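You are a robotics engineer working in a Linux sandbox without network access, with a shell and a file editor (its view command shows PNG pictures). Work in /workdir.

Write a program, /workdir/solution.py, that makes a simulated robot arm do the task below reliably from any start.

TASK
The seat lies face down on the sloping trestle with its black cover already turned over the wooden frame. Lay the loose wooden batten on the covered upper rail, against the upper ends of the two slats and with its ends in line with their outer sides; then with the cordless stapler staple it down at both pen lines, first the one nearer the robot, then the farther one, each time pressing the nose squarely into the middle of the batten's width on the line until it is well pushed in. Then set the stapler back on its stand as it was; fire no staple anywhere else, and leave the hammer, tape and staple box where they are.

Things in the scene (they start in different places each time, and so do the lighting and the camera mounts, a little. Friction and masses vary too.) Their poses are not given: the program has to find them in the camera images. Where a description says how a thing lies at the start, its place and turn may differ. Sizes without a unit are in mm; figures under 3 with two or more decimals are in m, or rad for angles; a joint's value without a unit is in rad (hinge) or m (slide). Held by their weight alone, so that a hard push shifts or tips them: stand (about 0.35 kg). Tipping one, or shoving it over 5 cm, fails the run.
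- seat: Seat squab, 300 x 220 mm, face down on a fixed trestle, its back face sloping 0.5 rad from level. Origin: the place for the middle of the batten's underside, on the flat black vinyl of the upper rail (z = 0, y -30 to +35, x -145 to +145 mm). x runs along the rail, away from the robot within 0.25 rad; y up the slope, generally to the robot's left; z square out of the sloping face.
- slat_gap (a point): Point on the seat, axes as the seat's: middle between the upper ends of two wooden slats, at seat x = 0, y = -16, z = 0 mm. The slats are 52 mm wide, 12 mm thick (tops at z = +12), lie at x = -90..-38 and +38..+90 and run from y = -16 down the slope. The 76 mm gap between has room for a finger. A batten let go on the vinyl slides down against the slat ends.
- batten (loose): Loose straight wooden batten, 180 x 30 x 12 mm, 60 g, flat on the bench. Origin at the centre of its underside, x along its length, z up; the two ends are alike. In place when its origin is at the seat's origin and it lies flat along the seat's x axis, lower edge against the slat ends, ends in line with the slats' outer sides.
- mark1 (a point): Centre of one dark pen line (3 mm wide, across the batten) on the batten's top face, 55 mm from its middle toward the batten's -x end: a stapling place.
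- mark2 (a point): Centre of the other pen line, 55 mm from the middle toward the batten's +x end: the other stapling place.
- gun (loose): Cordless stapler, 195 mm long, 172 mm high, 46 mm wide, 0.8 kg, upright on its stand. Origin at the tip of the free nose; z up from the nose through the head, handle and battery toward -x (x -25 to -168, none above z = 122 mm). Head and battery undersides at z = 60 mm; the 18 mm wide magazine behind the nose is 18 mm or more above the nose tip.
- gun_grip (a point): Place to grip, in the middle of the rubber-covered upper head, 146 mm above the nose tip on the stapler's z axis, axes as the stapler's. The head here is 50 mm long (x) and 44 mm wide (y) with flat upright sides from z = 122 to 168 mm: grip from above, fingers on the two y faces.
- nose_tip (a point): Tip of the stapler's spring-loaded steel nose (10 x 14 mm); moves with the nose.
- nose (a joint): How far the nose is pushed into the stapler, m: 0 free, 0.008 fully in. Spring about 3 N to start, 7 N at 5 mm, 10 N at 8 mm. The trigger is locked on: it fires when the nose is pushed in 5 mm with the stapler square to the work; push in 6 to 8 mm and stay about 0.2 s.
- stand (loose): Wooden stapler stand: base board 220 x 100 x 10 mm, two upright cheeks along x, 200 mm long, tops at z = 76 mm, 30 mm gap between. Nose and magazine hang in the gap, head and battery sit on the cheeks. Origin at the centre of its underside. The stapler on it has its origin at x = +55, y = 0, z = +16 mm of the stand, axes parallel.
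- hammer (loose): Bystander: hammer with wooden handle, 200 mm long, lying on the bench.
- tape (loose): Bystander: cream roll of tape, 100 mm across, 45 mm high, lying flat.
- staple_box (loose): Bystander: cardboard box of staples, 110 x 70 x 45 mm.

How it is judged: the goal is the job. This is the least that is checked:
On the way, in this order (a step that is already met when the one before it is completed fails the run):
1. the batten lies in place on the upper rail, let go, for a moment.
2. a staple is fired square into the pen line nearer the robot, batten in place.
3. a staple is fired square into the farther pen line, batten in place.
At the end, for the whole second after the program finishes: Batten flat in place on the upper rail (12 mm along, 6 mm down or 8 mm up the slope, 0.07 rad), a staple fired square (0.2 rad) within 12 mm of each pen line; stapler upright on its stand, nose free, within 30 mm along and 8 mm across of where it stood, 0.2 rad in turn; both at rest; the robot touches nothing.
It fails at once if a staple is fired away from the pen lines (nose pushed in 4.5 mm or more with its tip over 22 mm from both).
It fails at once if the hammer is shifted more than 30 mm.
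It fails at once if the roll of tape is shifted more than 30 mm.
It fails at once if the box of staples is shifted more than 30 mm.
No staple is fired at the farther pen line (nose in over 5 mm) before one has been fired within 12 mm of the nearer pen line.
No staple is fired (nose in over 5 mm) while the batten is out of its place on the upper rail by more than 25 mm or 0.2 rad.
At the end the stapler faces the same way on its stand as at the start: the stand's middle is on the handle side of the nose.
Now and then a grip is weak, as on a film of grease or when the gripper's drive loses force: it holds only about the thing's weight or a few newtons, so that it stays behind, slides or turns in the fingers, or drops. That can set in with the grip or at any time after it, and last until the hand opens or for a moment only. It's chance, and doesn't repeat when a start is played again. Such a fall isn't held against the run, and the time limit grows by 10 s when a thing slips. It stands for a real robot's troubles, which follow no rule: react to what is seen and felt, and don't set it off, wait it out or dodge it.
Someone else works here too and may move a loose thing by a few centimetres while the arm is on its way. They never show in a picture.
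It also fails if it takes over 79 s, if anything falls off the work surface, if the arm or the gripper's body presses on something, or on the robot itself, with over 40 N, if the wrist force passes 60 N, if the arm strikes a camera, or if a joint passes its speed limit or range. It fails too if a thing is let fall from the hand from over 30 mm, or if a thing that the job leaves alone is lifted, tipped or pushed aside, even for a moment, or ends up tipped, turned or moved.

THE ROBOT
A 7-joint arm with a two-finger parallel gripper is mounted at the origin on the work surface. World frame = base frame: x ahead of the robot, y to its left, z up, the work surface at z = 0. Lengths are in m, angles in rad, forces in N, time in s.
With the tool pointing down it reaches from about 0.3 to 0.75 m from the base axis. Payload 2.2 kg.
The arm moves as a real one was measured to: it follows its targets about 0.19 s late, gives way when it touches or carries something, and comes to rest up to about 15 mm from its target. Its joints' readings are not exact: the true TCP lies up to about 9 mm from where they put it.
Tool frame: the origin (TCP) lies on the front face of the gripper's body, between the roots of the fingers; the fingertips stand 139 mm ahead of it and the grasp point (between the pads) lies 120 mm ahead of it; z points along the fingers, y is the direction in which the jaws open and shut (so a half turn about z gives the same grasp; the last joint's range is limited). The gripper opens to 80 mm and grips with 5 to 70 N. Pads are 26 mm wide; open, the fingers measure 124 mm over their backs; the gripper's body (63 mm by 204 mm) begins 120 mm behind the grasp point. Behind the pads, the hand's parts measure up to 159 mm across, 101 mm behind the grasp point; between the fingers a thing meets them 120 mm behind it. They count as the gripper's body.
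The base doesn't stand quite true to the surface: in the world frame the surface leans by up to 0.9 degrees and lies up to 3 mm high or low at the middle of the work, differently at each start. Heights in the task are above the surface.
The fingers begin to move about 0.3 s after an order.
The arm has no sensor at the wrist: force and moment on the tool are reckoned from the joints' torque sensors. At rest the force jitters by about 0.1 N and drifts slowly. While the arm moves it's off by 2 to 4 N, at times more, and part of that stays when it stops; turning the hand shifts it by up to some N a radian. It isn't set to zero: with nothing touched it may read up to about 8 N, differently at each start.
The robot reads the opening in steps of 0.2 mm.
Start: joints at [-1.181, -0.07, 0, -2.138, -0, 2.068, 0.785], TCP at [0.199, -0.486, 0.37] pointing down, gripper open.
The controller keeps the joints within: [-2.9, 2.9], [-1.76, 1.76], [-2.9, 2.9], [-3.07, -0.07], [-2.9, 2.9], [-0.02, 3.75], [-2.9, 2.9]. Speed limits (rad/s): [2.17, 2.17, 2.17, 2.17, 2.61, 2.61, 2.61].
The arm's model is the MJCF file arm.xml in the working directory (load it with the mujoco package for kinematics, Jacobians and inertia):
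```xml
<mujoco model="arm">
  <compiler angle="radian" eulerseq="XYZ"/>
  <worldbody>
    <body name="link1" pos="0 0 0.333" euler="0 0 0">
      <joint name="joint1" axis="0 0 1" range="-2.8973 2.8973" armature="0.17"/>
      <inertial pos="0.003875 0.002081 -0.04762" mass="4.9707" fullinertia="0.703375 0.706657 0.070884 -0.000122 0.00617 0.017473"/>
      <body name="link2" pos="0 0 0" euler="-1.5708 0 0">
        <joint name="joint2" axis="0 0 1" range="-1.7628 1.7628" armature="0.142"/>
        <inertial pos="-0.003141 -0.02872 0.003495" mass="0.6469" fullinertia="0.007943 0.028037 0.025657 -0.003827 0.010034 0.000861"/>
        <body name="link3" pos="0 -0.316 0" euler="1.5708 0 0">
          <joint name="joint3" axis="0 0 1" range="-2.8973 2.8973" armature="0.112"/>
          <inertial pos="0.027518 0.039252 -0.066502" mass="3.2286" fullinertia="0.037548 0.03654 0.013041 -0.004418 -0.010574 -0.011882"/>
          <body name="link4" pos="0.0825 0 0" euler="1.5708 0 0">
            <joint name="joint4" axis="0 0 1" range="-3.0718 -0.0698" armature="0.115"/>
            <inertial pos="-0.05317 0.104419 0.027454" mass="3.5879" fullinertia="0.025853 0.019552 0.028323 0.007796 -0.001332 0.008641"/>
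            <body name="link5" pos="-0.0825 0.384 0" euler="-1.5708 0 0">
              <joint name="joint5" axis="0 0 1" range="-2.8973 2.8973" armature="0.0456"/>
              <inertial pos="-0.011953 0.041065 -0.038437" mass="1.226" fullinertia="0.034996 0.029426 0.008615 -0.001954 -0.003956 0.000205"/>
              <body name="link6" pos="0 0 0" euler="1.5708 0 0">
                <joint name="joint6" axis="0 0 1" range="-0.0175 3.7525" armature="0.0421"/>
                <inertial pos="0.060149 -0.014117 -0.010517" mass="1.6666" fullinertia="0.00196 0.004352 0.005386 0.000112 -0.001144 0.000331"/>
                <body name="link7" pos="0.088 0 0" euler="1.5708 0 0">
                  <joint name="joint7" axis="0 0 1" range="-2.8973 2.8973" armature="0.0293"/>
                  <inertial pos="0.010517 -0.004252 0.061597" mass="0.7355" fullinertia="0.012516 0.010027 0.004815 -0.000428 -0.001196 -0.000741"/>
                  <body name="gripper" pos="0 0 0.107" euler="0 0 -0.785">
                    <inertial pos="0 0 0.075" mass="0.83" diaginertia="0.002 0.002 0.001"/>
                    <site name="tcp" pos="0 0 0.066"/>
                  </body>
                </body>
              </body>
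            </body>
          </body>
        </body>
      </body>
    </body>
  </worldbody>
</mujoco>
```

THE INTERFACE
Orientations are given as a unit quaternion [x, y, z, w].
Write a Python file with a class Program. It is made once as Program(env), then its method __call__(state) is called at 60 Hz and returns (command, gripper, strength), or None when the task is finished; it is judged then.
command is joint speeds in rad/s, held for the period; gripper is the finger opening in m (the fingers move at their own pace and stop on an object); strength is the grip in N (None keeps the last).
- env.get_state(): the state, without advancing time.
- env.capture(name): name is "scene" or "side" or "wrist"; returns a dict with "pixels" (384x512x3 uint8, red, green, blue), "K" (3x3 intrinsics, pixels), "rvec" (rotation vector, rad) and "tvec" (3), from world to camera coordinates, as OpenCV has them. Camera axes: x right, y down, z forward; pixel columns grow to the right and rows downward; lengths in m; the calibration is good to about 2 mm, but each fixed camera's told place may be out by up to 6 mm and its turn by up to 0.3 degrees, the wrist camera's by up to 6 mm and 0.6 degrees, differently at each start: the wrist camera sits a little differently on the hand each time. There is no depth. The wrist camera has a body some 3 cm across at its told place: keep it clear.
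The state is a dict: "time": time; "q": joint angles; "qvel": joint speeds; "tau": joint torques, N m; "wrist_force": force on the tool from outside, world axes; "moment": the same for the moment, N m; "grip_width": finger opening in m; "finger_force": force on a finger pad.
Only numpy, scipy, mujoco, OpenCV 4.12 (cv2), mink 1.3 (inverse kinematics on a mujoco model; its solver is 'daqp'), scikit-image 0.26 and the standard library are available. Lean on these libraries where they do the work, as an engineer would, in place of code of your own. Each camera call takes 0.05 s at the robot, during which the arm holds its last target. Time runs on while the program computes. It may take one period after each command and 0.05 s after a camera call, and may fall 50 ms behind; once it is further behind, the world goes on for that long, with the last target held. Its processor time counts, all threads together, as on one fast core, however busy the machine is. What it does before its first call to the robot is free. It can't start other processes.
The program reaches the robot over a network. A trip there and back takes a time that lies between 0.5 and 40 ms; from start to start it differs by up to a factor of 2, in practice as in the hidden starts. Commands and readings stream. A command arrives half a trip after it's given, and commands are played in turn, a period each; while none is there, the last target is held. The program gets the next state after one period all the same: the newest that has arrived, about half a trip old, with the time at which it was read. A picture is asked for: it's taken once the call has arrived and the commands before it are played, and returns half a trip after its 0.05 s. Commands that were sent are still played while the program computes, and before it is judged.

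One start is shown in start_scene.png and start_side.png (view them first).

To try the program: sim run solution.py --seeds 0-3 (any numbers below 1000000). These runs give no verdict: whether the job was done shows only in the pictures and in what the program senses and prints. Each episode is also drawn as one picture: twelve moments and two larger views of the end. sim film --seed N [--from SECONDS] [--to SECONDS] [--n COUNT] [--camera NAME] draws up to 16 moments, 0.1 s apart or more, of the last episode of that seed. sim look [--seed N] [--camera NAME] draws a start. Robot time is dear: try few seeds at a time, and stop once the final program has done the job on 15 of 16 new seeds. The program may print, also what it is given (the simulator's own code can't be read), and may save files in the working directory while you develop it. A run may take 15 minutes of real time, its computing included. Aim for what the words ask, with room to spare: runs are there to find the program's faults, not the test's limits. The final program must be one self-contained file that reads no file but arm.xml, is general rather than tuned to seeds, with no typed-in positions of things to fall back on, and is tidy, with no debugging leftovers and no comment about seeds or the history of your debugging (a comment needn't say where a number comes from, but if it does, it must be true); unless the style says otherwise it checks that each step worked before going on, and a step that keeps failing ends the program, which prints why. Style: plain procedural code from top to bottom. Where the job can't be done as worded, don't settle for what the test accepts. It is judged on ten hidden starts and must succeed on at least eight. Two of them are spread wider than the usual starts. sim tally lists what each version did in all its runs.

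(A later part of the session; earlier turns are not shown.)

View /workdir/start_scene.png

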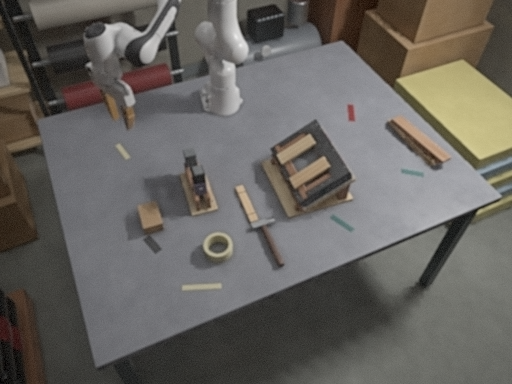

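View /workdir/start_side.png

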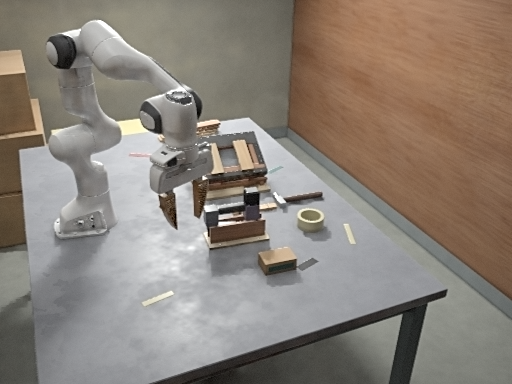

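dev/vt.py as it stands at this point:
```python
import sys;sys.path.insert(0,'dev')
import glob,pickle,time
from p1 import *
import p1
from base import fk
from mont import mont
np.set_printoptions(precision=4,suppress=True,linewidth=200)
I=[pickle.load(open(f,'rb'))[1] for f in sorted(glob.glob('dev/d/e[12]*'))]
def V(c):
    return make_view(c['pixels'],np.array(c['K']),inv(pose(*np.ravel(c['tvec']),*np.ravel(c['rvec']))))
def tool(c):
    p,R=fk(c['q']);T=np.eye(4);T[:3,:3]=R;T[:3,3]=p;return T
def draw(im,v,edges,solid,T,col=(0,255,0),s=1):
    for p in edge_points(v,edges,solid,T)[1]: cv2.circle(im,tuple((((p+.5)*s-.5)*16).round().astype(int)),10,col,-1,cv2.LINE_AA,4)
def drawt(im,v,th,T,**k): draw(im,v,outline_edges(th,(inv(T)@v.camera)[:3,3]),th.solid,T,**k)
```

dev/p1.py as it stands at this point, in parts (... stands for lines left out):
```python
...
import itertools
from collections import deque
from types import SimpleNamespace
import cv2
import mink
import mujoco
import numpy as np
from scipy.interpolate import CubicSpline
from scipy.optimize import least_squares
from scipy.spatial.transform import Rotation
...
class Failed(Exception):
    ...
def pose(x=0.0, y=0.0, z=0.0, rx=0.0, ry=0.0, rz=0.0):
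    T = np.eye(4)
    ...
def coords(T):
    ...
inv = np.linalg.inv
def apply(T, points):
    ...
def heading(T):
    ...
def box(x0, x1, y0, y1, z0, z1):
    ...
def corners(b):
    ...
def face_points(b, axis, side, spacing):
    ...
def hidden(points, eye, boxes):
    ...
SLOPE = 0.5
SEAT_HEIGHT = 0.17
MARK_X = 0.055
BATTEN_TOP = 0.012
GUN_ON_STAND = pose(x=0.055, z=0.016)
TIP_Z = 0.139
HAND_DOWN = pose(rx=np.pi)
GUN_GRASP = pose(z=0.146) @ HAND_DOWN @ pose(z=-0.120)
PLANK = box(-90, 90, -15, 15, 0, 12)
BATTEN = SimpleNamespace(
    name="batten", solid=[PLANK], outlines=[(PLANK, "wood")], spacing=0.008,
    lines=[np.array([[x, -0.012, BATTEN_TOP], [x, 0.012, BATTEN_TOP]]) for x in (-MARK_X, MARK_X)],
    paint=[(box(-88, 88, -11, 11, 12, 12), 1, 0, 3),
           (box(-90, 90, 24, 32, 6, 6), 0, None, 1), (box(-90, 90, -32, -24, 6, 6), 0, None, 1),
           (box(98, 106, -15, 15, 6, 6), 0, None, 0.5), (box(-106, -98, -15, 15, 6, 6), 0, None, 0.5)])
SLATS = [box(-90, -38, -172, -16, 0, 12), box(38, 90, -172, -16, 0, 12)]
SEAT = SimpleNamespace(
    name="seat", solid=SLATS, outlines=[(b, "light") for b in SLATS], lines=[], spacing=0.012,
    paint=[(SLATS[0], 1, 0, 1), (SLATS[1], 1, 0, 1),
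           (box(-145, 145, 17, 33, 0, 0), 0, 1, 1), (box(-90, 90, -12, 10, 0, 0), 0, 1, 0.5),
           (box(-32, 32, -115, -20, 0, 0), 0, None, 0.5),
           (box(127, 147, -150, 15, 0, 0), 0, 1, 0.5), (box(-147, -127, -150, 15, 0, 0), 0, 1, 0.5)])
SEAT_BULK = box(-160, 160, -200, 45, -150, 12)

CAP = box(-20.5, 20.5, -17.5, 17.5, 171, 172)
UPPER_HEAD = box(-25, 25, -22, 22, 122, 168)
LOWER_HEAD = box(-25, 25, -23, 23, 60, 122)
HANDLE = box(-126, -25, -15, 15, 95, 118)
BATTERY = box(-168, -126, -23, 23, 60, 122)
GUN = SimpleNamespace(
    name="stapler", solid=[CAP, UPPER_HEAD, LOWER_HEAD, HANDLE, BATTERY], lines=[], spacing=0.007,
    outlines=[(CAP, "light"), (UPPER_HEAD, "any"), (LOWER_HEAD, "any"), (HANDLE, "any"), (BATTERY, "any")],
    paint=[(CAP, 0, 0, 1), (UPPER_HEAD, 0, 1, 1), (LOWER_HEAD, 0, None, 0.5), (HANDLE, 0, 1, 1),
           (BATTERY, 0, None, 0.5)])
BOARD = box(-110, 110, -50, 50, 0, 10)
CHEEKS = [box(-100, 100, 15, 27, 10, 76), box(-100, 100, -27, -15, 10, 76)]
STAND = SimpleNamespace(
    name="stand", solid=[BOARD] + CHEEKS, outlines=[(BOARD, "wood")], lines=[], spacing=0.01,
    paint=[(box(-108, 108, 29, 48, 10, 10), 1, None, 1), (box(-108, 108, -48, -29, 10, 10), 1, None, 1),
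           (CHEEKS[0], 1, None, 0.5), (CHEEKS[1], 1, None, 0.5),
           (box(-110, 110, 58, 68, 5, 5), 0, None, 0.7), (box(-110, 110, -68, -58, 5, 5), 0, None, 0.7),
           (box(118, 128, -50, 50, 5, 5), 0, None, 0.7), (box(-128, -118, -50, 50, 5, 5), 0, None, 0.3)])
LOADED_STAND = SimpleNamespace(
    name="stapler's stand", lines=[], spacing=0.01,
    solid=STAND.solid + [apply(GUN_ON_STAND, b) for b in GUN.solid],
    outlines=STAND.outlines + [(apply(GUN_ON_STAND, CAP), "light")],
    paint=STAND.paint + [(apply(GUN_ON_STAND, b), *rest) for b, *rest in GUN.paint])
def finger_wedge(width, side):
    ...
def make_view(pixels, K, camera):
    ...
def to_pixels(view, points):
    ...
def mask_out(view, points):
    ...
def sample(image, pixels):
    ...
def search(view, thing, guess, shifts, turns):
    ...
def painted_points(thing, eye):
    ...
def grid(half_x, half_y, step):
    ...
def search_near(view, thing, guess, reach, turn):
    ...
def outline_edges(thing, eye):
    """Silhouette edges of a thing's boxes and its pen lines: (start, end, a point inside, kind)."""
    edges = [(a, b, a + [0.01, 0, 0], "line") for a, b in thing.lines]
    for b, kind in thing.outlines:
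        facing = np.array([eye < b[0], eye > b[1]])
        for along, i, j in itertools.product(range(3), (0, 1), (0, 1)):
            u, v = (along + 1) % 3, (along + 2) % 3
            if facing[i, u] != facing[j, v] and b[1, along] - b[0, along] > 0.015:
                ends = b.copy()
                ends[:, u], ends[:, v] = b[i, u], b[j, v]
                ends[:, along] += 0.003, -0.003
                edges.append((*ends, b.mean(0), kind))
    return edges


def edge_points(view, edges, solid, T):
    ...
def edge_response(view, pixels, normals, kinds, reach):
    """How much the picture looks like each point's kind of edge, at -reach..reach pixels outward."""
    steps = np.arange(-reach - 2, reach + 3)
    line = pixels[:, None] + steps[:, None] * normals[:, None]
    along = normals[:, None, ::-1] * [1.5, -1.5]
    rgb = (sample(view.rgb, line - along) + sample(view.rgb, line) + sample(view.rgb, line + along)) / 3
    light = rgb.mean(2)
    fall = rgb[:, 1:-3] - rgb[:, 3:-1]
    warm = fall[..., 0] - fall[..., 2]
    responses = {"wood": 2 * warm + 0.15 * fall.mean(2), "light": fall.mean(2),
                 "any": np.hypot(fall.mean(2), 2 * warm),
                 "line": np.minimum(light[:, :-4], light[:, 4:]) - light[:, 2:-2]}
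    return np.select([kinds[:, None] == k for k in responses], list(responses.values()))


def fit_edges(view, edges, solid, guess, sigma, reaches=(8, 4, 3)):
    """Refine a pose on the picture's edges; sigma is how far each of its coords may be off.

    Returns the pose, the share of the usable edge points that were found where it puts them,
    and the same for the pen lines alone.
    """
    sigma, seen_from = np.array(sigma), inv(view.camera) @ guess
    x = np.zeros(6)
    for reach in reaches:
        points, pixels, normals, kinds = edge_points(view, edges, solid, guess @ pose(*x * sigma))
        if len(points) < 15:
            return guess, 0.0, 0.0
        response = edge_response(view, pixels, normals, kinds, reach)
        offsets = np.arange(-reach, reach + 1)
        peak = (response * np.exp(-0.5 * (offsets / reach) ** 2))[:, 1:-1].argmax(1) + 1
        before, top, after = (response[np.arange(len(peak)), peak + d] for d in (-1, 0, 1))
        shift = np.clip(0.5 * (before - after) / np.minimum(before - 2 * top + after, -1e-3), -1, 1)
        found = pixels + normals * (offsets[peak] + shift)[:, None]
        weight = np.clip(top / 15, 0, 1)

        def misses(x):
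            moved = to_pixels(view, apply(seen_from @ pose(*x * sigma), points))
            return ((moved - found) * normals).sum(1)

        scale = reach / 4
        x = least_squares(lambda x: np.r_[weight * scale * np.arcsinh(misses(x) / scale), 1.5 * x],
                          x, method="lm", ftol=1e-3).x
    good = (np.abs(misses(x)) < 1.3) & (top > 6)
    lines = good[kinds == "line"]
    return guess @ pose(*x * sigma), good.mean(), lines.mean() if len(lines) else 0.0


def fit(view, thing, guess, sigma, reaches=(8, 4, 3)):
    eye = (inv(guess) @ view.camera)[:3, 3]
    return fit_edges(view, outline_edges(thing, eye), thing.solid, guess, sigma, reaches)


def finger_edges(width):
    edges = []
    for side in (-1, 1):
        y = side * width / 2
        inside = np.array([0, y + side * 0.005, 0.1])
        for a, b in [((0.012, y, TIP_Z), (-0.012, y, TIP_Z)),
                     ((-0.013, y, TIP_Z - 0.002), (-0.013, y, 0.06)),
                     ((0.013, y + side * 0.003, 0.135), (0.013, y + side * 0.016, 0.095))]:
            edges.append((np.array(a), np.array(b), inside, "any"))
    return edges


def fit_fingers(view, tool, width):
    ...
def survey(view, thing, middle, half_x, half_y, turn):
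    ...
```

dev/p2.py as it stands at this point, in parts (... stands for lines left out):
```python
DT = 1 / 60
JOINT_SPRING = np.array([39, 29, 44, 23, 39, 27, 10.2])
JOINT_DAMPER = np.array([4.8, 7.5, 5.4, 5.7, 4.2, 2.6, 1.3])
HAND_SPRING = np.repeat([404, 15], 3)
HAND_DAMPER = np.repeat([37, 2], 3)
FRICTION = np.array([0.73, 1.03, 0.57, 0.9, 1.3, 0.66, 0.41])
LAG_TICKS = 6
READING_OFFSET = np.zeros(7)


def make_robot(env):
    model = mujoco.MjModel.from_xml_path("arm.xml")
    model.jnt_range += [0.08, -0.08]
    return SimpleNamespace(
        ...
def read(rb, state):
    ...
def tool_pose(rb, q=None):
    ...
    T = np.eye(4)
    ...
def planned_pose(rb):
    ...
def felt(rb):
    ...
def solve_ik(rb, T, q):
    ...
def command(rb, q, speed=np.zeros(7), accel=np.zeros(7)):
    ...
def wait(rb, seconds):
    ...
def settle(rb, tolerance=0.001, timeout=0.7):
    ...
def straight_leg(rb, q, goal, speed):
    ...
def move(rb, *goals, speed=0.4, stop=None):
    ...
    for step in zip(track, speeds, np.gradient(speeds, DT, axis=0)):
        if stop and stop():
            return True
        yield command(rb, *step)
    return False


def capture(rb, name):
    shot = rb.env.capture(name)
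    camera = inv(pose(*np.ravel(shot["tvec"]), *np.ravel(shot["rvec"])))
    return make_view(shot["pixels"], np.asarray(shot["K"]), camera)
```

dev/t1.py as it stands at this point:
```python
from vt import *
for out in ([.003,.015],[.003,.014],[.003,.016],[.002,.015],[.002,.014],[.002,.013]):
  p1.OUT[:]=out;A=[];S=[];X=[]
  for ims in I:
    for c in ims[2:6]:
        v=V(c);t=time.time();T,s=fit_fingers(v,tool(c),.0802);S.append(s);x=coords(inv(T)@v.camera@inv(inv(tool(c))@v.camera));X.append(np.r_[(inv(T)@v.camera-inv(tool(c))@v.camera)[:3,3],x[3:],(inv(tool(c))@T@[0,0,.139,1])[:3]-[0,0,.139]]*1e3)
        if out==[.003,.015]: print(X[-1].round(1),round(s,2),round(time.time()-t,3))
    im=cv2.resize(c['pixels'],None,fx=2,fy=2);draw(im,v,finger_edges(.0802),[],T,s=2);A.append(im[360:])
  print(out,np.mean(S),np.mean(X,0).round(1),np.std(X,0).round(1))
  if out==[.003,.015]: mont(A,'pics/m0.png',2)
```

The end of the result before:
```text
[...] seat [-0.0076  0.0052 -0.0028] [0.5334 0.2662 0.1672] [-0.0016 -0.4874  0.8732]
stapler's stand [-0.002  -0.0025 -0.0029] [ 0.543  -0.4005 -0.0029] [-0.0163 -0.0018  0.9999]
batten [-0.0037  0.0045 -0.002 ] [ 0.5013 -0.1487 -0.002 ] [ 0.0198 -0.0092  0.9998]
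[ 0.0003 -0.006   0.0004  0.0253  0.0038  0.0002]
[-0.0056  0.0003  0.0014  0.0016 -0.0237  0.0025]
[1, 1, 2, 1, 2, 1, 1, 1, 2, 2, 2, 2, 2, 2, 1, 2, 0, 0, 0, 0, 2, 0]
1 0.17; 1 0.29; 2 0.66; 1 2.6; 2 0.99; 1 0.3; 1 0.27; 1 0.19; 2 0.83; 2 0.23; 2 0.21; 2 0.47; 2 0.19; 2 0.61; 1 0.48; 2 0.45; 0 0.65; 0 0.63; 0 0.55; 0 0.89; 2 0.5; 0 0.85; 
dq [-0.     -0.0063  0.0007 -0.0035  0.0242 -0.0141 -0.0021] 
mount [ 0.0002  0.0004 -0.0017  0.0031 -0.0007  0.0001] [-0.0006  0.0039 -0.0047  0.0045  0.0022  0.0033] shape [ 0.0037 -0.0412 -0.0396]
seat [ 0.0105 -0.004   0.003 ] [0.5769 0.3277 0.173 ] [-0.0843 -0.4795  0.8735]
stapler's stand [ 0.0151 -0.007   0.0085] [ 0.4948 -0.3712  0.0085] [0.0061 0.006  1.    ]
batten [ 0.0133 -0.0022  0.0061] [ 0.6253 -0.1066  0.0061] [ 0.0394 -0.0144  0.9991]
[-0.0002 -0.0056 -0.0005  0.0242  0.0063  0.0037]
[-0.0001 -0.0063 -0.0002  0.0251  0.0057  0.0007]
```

```bash
cd /workdir; python - <<'E'
s=open('dev/p1.py').read()
s=s.replace("-172, -16","-168, -16").replace("box(-20.5, 20.5, -17.5, 17.5, 171, 172)","box(-19.7, 19.7, -16.8, 16.8, 171, 172)")
s=s.replace("y = side * width / 2\n","y = side * (width / 2 + 0.00035)\n")
open('dev/p1.py','w').write(s)
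s=open('dev/p2.py').read()
s=s.replace("READING_OFFSET = np.zeros(7)","# What the joint readings lack, fitted to wrist pictures of the same things from many poses.\nREADING_OFFSET = np.array([0, -0.0055, 0.001, -0.004, 0.0237, -0.0135, -0.0024])")
s=s[:s.index("def capture(rb")]+'''def grip(rb, opening, strength):
    """Send the fingers to an opening, wait until they have stopped, and return the width."""
    rb.opening, rb.strength = opening, strength
    yield from wait(rb, 0.35)
    for _ in range(20):
        before = rb.state["grip_width"]
        yield from wait(rb, 0.1)
        if abs(rb.state["grip_width"] - before) < 0.0005:
            break
    return rb.state["grip_width"]


def ramp_wrench(rb, wrench, seconds):
    for step in np.linspace(rb.wrench, wrench, round(seconds / DT) + 1)[1:]:
        rb.wrench = step
        yield command(rb, rb.plan[-1])


def capture(rb, name):
    shot = rb.env.capture(name)
    camera = inv(pose(*np.ravel(shot["tvec"]), *np.ravel(shot["rvec"])))
    if name == "wrist":
        camera = tool_pose(rb) @ inv(tool_pose(rb, rb.state["q"])) @ camera @ rb.mount_fix
    return make_view(shot["pixels"], np.asarray(shot["K"]), camera)


def wrist_view(rb):
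    """A wrist picture with the fingers masked out."""
    view = capture(rb, "wrist")
    for side in (-1, 1):
        mask_out(view, apply(tool_pose(rb), finger_wedge(rb.state["grip_width"], side)))
    return view


def calibrate_wrist(rb):
    """Correct the wrist camera's mount by where the open fingers show in its picture."""
    for _ in range(3):
        view, tool = capture(rb, "wrist"), tool_pose(rb)
        seen, share = fit_fingers(view, tool, rb.state["grip_width"])
        if share > 0.6:
            rb.mount_fix = inv(view.camera) @ tool @ inv(seen) @ view.camera
            return
        yield from move(rb, pose(x=0.03, z=0.03) @ planned_pose(rb))
        yield from settle(rb)
    raise Failed("the fingers can't be made out in the wrist picture")
'''
open('dev/p2.py','w').write(s)
E
cat > dev/p3.py <<'E'


# ---------------------------------------------------------------- finding things

FLAT = [0.005, 0.005, 0.008, 0.012, 0.012, 0.05]


def locate(view, thing, guess, reach=0.05, turn=0.3, sigma=FLAT):
    """A thing's pose from a wrist picture, or None if it isn't within reach of the guess."""
    rough, score = search_near(view, thing, guess, reach, turn)
    found, share, _ = fit(view, thing, rough, sigma)
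    print('   locate',thing.name,round(score,2),round(share,2),round(_,2),(coords(inv(guess)@found)*1e3).round(1))
    return found if score > 0.3 and share > 0.6 else None


def facing(T, direction):
    """The batten pose T, or its half turn, whichever has its x axis toward the direction."""
    return T if T[:3, 0] @ direction >= 0 else T @ pose(rz=np.pi)


def look_around(rb):
    view = capture(rb, "scene")
    seat, seat_score = survey(view, SEAT, (0.55, 0.3, SEAT_HEIGHT), 0.22, 0.25, 0.4)
    stand, stand_score = survey(view, LOADED_STAND, (0.48, -0.28, 0), 0.24, 0.26, 0.85)
    batten, batten_score = survey(view, BATTEN, (0.52, -0.08, 0), 0.24, 0.3, np.pi / 2)
    if min(seat_score, stand_score, batten_score) < 0.5:
        raise Failed("seat, stapler and batten aren't all to be seen")
    return SimpleNamespace(seat=seat, stand=stand, batten=batten)


# ---------------------------------------------------------------- the batten

BATTEN_OPENING = 0.048
HAND_PARTS = [box(-32, 32, -102, 102, -70, 0), box(-25, 25, -64, 64, 0, 35),
              box(0, 86, -32, 12, -80, -28), box(-55, 55, -55, 55, -200, -70)]
HAND_POINTS = np.vstack([face_points(b, axis, side, 0.016) for b in HAND_PARTS for axis in range(3) for side in (0, 1)]
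                        + [corners(b) for b in HAND_PARTS])
FINGER_POINTS = np.vstack([np.linspace(w[i], w[i + 4], 12) for i in range(4)
                           for w in (finger_wedge(BATTEN_OPENING, -1), finger_wedge(BATTEN_OPENING, 1))])


def clearance(points, obstacles):
    gaps = []
    for T, boxes in obstacles:
        p = apply(inv(T), points)
        gaps += [np.linalg.norm(np.maximum(np.maximum(b[0] - p, p - b[1]), 0), axis=1).min() for b in boxes]
    return min(gaps)


def batten_grasp(along, lean):
    """Tool pose in the batten's frame, with the fingertips' lowest corner just off its support."""
    height = 0.0025 + 0.013 * abs(np.sin(lean))
    return pose(x=along, z=height, ry=lean) @ HAND_DOWN @ pose(z=-TIP_Z)


def choose_grasp(rb, world):
    """Batten pose and grasp: upright in the middle if there is room, else off centre and leaning."""
    obstacles = [(world.stand, LOADED_STAND.solid), (world.seat, SLATS + [SEAT_BULK - [[0, 0, 0], [0, 0, 0.016]]])]
    ahead = facing(world.batten, np.array([1, 0.3, 0]))
    options = itertools.product((0, 1), (0, 0.012, -0.012, 0.035, -0.035, 0.055, -0.055, 0.072, -0.072),
                                (0, 0.15, -0.15, 0.3, -0.3, 0.45, -0.45, 0.6, -0.6))
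    best = 0.3, None
    for flip, along, lean in sorted(options, key=lambda o: 0.5 * o[0] + 5 * abs(o[1]) + abs(o[2])):
        batten, grasp = ahead @ pose(rz=flip * np.pi), batten_grasp(along, lean)
        tool = batten @ grasp
        room = min(clearance(apply(tool, FINGER_POINTS), obstacles) / 0.006, 1)
        for height in (0, 0.03, 0.06):
            if room > best[0]:
                room = min(room, clearance(apply(batten @ pose(z=height) @ grasp, HAND_POINTS), obstacles) / 0.016)
        if room > best[0] and solve_ik(rb, tool, rb.plan[-1]) is not None:
            best = room, (batten, grasp)
            print('   grasp',flip,along,lean,round(room,2))
            if room == 1:
                break
    if best[1] is None:
        raise Failed("there is no room to grip the batten")
    return best[1]


def pick_batten(rb, world):
    """Grip the batten; return its pose in the tool frame, or None if it wasn't got."""
    rb.opening = BATTEN_OPENING
    batten = facing(world.batten, np.array([1, 0.3, 0]))
    yield from move(rb, batten @ pose(x=-0.04, z=0.23) @ batten_grasp(0, 0))
    yield from settle(rb, 0.004)
    view = wrist_view(rb)
    world.batten = locate(view, BATTEN, batten)
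    if world.batten is None:
        return None
    stand = locate(view, LOADED_STAND, world.stand, 0.03, 0.1)
    if stand is not None:
        world.stand = stand
    for _ in range(3):
        batten, grasp = choose_grasp(rb, world)
        above = max(0.06, (inv(batten) @ planned_pose(rb) @ pose(z=TIP_Z))[2, 3])
        yield from move(rb, batten @ pose(z=above) @ grasp, batten @ pose(z=0.035) @ grasp)
        yield from settle(rb, 0.002)
        world.batten = locate(wrist_view(rb), BATTEN, batten)
        if world.batten is None:
            return None
        if np.linalg.norm((inv(batten) @ world.batten)[:2, 3]) > 0.008:
            continue
        batten = world.batten
        yield from move(rb, batten @ grasp, speed=0.08)
        yield from settle(rb)
        world.batten = locate(wrist_view(rb), BATTEN, batten, 0.04)
        if world.batten is not None and np.linalg.norm((inv(batten) @ world.batten)[:2, 3]) < 0.005:
            held = inv(tool_pose(rb)) @ world.batten
            width = yield from grip(rb, 0.0, 40)
            print('width',width,rb.state['finger_force'])
            return held if 0.026 < width < 0.035 else None
        yield from move(rb, batten @ pose(z=0.06) @ grasp)
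        if world.batten is None:
            return None
    return None


def held_batten(rb, view, held):
    """The batten's pose in the tool frame from a wrist picture, or None if it isn't there."""
    tool = tool_pose(rb)
    found, share, _ = fit(view, BATTEN, tool @ held, [0.005, 0.002, 0.004, 0.01, 0.08, 0.02])
    print('   held',round(share,2),(coords(inv(tool@held)@found)*1e3).round(1))
    return inv(tool) @ found if share > 0.6 else None


def place_batten(rb, world, held):
    """Carry the batten to the rail and let it go there; False if it was lost on the way."""
    def lost():
        return rb.state["grip_width"] < 0.02

    in_gap = abs((inv(held) @ pose(z=TIP_Z))[0, 3]) < 0.017
    spot = pose(y=0.002 if in_gap else 0.011)
    here = planned_pose(rb)
    lifted = pose(z=max(0.23 - (here @ held)[2, 3], 0.04)) @ here
    goals = [lifted, world.seat @ pose(z=0.02) @ inv(held) @ pose(x=-0.04, z=-0.12)]
    for height in (0.02, 0.0):
        if (yield from move(rb, *goals, stop=lost)):
            return False
        yield from settle(rb, 0.002)
        view = wrist_view(rb)
        held = held_batten(rb, view, held)
        if held is None:
            return False
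        mask_out(view, apply(tool_pose(rb) @ held, corners(PLANK)))
        seat = locate(view, SEAT, world.seat, 0.03 if height else 0.008, 0.1)
        if seat is None:
            raise Failed("the seat's slats aren't where they were seen")
        world.seat = seat
        goals = [seat @ spot @ pose(z=height) @ inv(held)]
    if (yield from move(rb, *goals, speed=0.05, stop=lost)):
        return False
    yield from settle(rb)
    yield from grip(rb, 0.046 if in_gap else 0.036, 20)
    return True


def inspect_rail(rb, world):
    """Draw back and look at the rail. True if the batten lies in place."""
    yield from move(rb, world.seat @ pose(z=0.06) @ inv(world.seat) @ planned_pose(rb),
                    world.seat @ pose(x=-0.04, y=-0.02, z=0.17) @ batten_grasp(0, 0))
    yield from settle(rb, 0.004)
    view = wrist_view(rb)
    world.batten = locate(view, BATTEN, world.seat, 0.04)
    if world.batten is None:
        return False
    mask_out(view, apply(world.batten, corners(PLANK)))
    seat = locate(view, SEAT, world.seat, 0.008, 0.1)
    if seat is None:
        raise Failed("the seat's slats aren't where they were seen")
    world.seat = seat
    print('rail',(coords(inv(seat) @ world.batten)*1e3).round(1))
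    return bool(np.all(np.abs(coords(inv(seat) @ world.batten)) < [0.005, 0.004, 0.006, 0.1, 0.05, 0.03]))


def lay_batten(rb, world):
    held = yield from pick_batten(rb, world)
    if held is None: raise Failed('pick')
    if not (yield from place_batten(rb, world, held)): raise Failed('place')
    if not (yield from inspect_rail(rb, world)): raise Failed('insp')


# ---------------------------------------------------------------- the stapler

GUN_WEIGHT = 7.8
GUN_CENTRE = np.array([-0.055, 0, 0.09])


def carrying(gun, tool):
    """The wrench at the tool that holds up the stapler."""
    lift = np.array([0, 0, GUN_WEIGHT])
    return np.r_[lift, np.cross(apply(gun, GUN_CENTRE) - tool[:3, 3], lift)]


def pick_gun(rb, world):
    rb.opening = 0.08
    yield from move(rb, world.stand @ GUN_ON_STAND @ pose(x=-0.07, z=0.12) @ GUN_GRASP)
    yield from settle(rb, 0.004)
    world.stand = locate(wrist_view(rb), LOADED_STAND, world.stand)
    gun = world.stand @ GUN_ON_STAND
    yield from move(rb, gun @ pose(z=0.06) @ GUN_GRASP)
    yield from settle(rb, 0.002)
    world.stand = locate(wrist_view(rb), LOADED_STAND, world.stand)
    gun = world.stand @ GUN_ON_STAND
    yield from move(rb, gun @ GUN_GRASP, speed=0.12)
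    yield from settle(rb)
    locate(wrist_view(rb), LOADED_STAND, world.stand)
    held = inv(tool_pose(rb)) @ gun
    print('F',felt(rb).round(2))
    width = yield from grip(rb, 0.0, 70)
    print('width',width,rb.state['finger_force'],felt(rb).round(2))
    wrist_view(rb)
    yield from ramp_wrench(rb, carrying(gun, gun @ GUN_GRASP), 0.2)
    yield from move(rb, pose(z=0.015) @ planned_pose(rb))
    yield from settle(rb, 0.002)
    print('F',felt(rb).round(2),rb.trim.round(2))
    wrist_view(rb);capture(rb,'side')
    return inv(GUN_GRASP)


def press(rb, mark, held):
    yield from move(rb, mark @ pose(z=0.012) @ inv(held))
    yield from settle(rb)
    wrist_view(rb)
    normal, hanging, free = mark[:3, 2], rb.wrench, felt(rb)[:3]
    rb.trimming = False
    yield from move(rb, mark @ pose(z=-0.008) @ inv(held), speed=0.04)
    for push in np.arange(0, 20, 25 * DT):
        if (felt(rb)[:3] - free) @ normal > 13:
            break
        rb.wrench = hanging - np.r_[push * normal, 0, 0, 0]
        yield command(rb, rb.plan[-1])
    yield from wait(rb, 0.35)
    print('press',push,(mark[:3,:3].T@(felt(rb)[:3] - free)).round(1),(coords(inv(mark)@tool_pose(rb)@held)*1e3).round(1))
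    wrist_view(rb);capture(rb,'side')
    yield from ramp_wrench(rb, hanging, 0.2)
    yield from move(rb, mark @ pose(z=0.025) @ inv(held))
    rb.trimming = True


def job(rb):
    world = look_around(rb)
    yield from calibrate_wrist(rb)
    yield from lay_batten(rb, world)
    print('t',rb.state['time'])
    held = yield from pick_gun(rb, world)
    print('t',rb.state['time'])
    yield from move(rb, pose(z=0.13) @ planned_pose(rb), world.batten @ pose(x=-0.095, z=0.06) @ inv(held))
    rb.wrench = carrying(planned_pose(rb) @ held, planned_pose(rb))
    yield from settle(rb, 0.002)
    view = wrist_view(rb);capture(rb,'side')
    for b in GUN.solid: mask_out(view, apply(tool_pose(rb) @ held, corners(b)))
    batten = locate(view, BATTEN, world.batten, 0.01, 0.1)
    for x in (-MARK_X, MARK_X):
        yield from press(rb, batten @ pose(x=x, z=BATTEN_TOP), held)
    print('t',rb.state['time'])
    gun = world.stand @ GUN_ON_STAND
    yield from move(rb, batten @ pose(x=-0.095, z=0.07) @ inv(held)); wrist_view(rb)
    yield from move(rb, gun @ pose(x=-0.06, z=0.11) @ inv(held))
    rb.wrench = carrying(planned_pose(rb) @ held, planned_pose(rb))
    yield from settle(rb, 0.002)
    view = wrist_view(rb)
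    for b in GUN.solid: mask_out(view, apply(tool_pose(rb) @ held, corners(b)))
    world.stand = locate(view, STAND, world.stand)
    gun = world.stand @ GUN_ON_STAND
    yield from move(rb, gun @ pose(z=0.08) @ inv(held))
    yield from settle(rb)
    wrist_view(rb)
    yield from move(rb, gun @ pose(z=0.0) @ inv(held), speed=0.08)
    rb.trimming = False
    yield from ramp_wrench(rb, np.zeros(6), 0.3)
    yield from wait(rb,.2)
    print('set',(coords(inv(gun)@tool_pose(rb)@held)*1e3).round(1))
    yield from grip(rb, 0.08, 20)
    yield from move(rb, gun @ pose(z=0.08) @ GUN_GRASP, gun @ pose(x=-0.07, z=0.12) @ GUN_GRASP)
    locate(wrist_view(rb), LOADED_STAND, world.stand)
E
cat > dev/mk.sh <<'E'
cd /workdir; cat dev/p1.py dev/p2.py dev/p3.py dev/prog.py dev/dbg.py > dev/run.py
E
cat > dev/show.py <<'E'
from vt import *
f=sys.argv[1]
if f=='last': f=sorted(glob.glob('dev/d/r_*'))[-1]
L,S,N=pickle.load(open(f,'rb'));A=[]
TH={t.name:t for t in (BATTEN,SEAT,GUN,STAND,LOADED_STAND)}
idx=eval(sys.argv[2]) if len(sys.argv)>2 else range(len(S));sc=float(sys.argv[3]) if len(sys.argv)>3 else .9
for i in idx:
    if i>=len(S):break
    c=S[i];im=cv2.resize(c['pixels'],None,fx=sc,fy=sc)
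    for k,name,cam,g,r,fr in N:
        if k==i and name in TH:
            v=V(c);v.camera=cam;v.free=np.unpackbits(fr).reshape(384,512);drawt(im,v,TH[name],r[0],s=sc,col=(0,255,0) if r[1]>.6 else (255,0,0))
    cv2.putText(im,f"{i} {c['t']:.1f}",(3,15),0,.5,(255,255,0));A.append(im)
mont(A,'pics/m0.png',int(2000/512/sc))
E
sh dev/mk.sh; sim run dev/run.py --seeds 3; python dev/show.py last
```

View /workdir/pics/m0.png

```text
seed 3: ran (7.45 s, 0.66 s of it while the program computed)
  peaks (forces smoothed over 0.04 s; joint_speed as a share of its limit): {'wrist_N': 5.12, 'joint_speed': 0.54}; upsets: ['batten was moved 25 mm at 2.1 s']
  printed:
       locate batten 1.0 1.0 1.0 [ 16.6  23.   -0.7  -0.3  -1.4 -10.2]
       locate stapler's stand 0.22 0.95 0.0 [ -4.4  -6.8  -1.7  -0.1  -3.2 -20.6]
       grasp 0 0 0 1
       locate batten 0.96 1.0 1.0 [ 0.1  0.4  0.4 -0.8 -9.   0.4]
       locate batten 0.9 0.5 0.0 [ 5.5 -0.3 -2.2 -0.3  0.   0.1]
    Stopped at 6.1 s: pick
    dev/d/r_1799228044709.pkl
seed 3 drawn, picture: /workdir/pics/film_12_3.png
1 run
```

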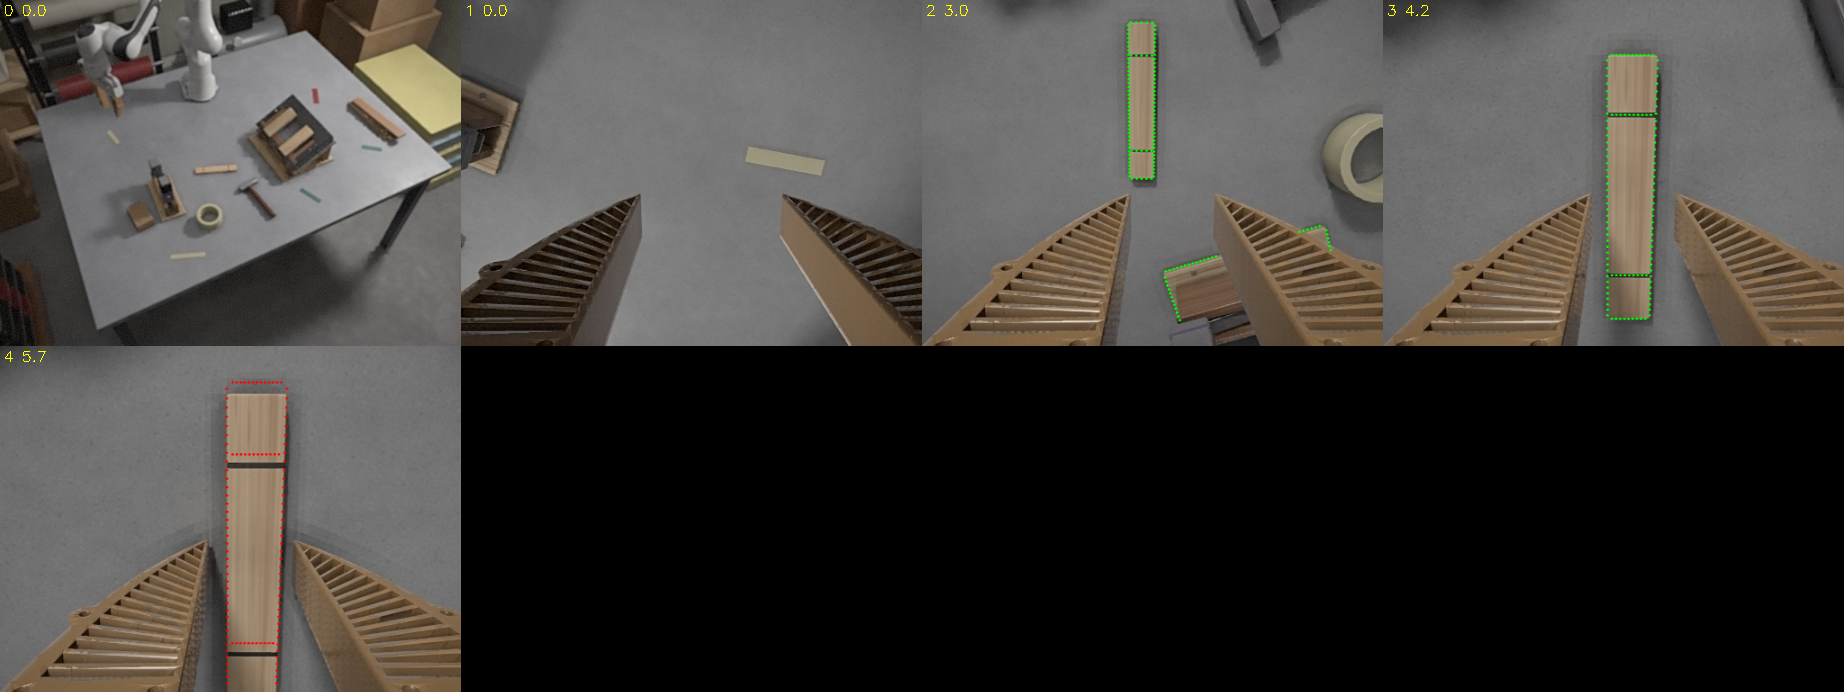

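```bash
cd /workdir; python - <<'E'
s=open('dev/p1.py').read()
s=s.replace('''[(a, b, a + [0.01, 0, 0], "line") for a, b in thing.lines]''','''[(*(ends + [side, 0, 0]), ends[0] + [5 * side, 0, 0], "line")
             for ends in thing.lines for side in (-0.0016, 0.0016)]''')
s=s.replace('''    steps = np.arange(-reach - 2, reach + 3)''','''    steps = np.arange(-reach - 1, reach + 2)''')
s=s.replace('''    light = rgb.mean(2)
    fall = rgb[:, 1:-3] - rgb[:, 3:-1]
    warm = fall[..., 0] - fall[..., 2]
    responses = {"wood": 2 * warm + 0.15 * fall.mean(2), "light": fall.mean(2),
                 "any": np.hypot(fall.mean(2), 2 * warm),
                 "line": np.minimum(light[:, :-4], light[:, 4:]) - light[:, 2:-2]}
''','''    fall = rgb[:, :-2] - rgb[:, 2:]
    light, warm = fall.mean(2), 2 * (fall[..., 0] - fall[..., 2])
    responses = {"wood": warm + 0.15 * light, "light": light, "line": light, "any": np.hypot(light, warm)}
''')
s=s.replace('''def fit(view, thing, guess, sigma, reaches=(8, 4, 3)):
    eye = (inv(guess) @ view.camera)[:3, 3]
''','''def fit(view, thing, guess, sigma, reach=0.009):
    """fit_edges() for a thing whose outline is within about reach of where guess puts it."""
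    eye = (inv(guess) @ view.camera)[:3, 3]
    pixels = max(int(reach * view.K[0, 0] / np.linalg.norm(eye)), 4)
    reaches = pixels, max(pixels // 2, 3), 4, 3
''').replace("sigma, reaches=(8, 4, 3)):","sigma, reaches):")
open('dev/p1.py','w').write(s)
s=open('dev/p3.py').read()
s=s.replace('''    found, share, _ = fit(view, thing, rough, sigma)
''','''    found, share, _ = fit(view, thing, rough, sigma)
    if share < 0.9:
        found, share, _ = max((found, share, _), fit(view, thing, guess, sigma), key=lambda f: f[1])
''').replace("score > 0.3 and share > 0.6","score > 0.15 and share > 0.65")
open('dev/p3.py','w').write(s)
E
sh dev/mk.sh; sim run dev/run.py --seeds 3; python dev/show.py last
```

View /workdir/pics/m0.png

```text
seed 3: ran (38.98 s, 0.68 s of it while the program computed)
  peaks (forces smoothed over 0.04 s; joint_speed as a share of its limit): {'wrist_N': 14.19, 'joint_speed': 0.62}; upsets: ['batten was moved 25 mm at 2.0 s']
  printed:
       locate batten 1.0 1.0 1.0 [ 16.6  23.   -0.5  -0.3  -1.6 -10.2]
       locate stapler's stand 0.22 0.95 0.0 [-4.1 -5.2 -1.1 -0.1 -3.  -5.2]
       grasp 0 0 0 1
       locate batten 0.96 1.0 1.0 [ 0.1  0.3  0.2 -0.6 -9.6  0.8]
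       locate batten 0.9 1.0 1.0 [-0.   0.1  0.4 -1.2  3.7 -0.6]
    width 0.027216 39.99432027339935
       held 0.86 [ 0.1  1.8 -0.5 -0.7  2.  -3.9]
       locate seat 0.47 0.96 0.0 [-8.4  3.6 -4.   6.1 -1.5  4. ]
       held 0.78 [-0.  -0.7  0.  -0.9  3.2  8.3]
       locate seat 0.24 0.91 0.0 [ 0.2 -2.  -0.6 -5.6  4.6 -1.6]
       locate batten 0.81 0.8 1.0 [ 0.1  1.1  0.4  0.  -1.2  1.5]
       locate seat 0.61 0.94 0.0 [-0.2  2.2  0.6  2.5 -3.   1.7]
    rail [ 0.3 -1.2 -0.2 -2.5  1.8 -0.2]
    t 13.1583
       locate stapler's stand 0.96 1.0 0.0 [ -0.    2.3  -0.4   3.2 -12.9 -12.8]
       locate stapler's stand 0.91 1.0 0.0 [-0.3  0.2 -0.   0.4 -2.3  1.3]
       locate stapler's stand 0.82 1.0 0.0 [ 0.  -0.1  0.5  0.2  0.4  0.3]
    F [-0.37  0.71  0.2   0.03  0.09  0.02]
    width 0.041796 69.9983514701944 [ 0.46  0.48 -0.27 -0.14 -0.11  0.03]
    F [ 1.91 -0.07 -9.86 -0.03 -0.12  0.02] [-1.07 -2.62 -0.24  1.55  0.27  0.14 -0.04]
    t 18.675
       locate batten 0.65 0.85 1.0 [-0.   0.2  1.2  0.1  0.5 -0.2]
    press 19.583333333333336 [-0.6  0.1 15.2] [ -2.6  -3.2 -11.4  -4.5   8.2  -0.9]
    press 19.583333333333336 [ 2.2  1.7 13.4] [ -0.9  -0.2 -10.9   0.5   4.   -2.6]
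    t 30.0
       locate stand 0.64 1.0 0.0 [ 0.5 -0.3 -0.7 -0.1 -0.8 -0.7]
    set [-0.6  1.5  1.1  0.7  0.7 -0.1]
       locate stapler's stand 0.96 1.0 0.0 [-0.2  0.5  0.1 -9.   2.6  1. ]
    dev/d/r_1799228114662.pkl
seed 3 drawn, picture: /workdir/pics/film_13_3.png
1 run
```

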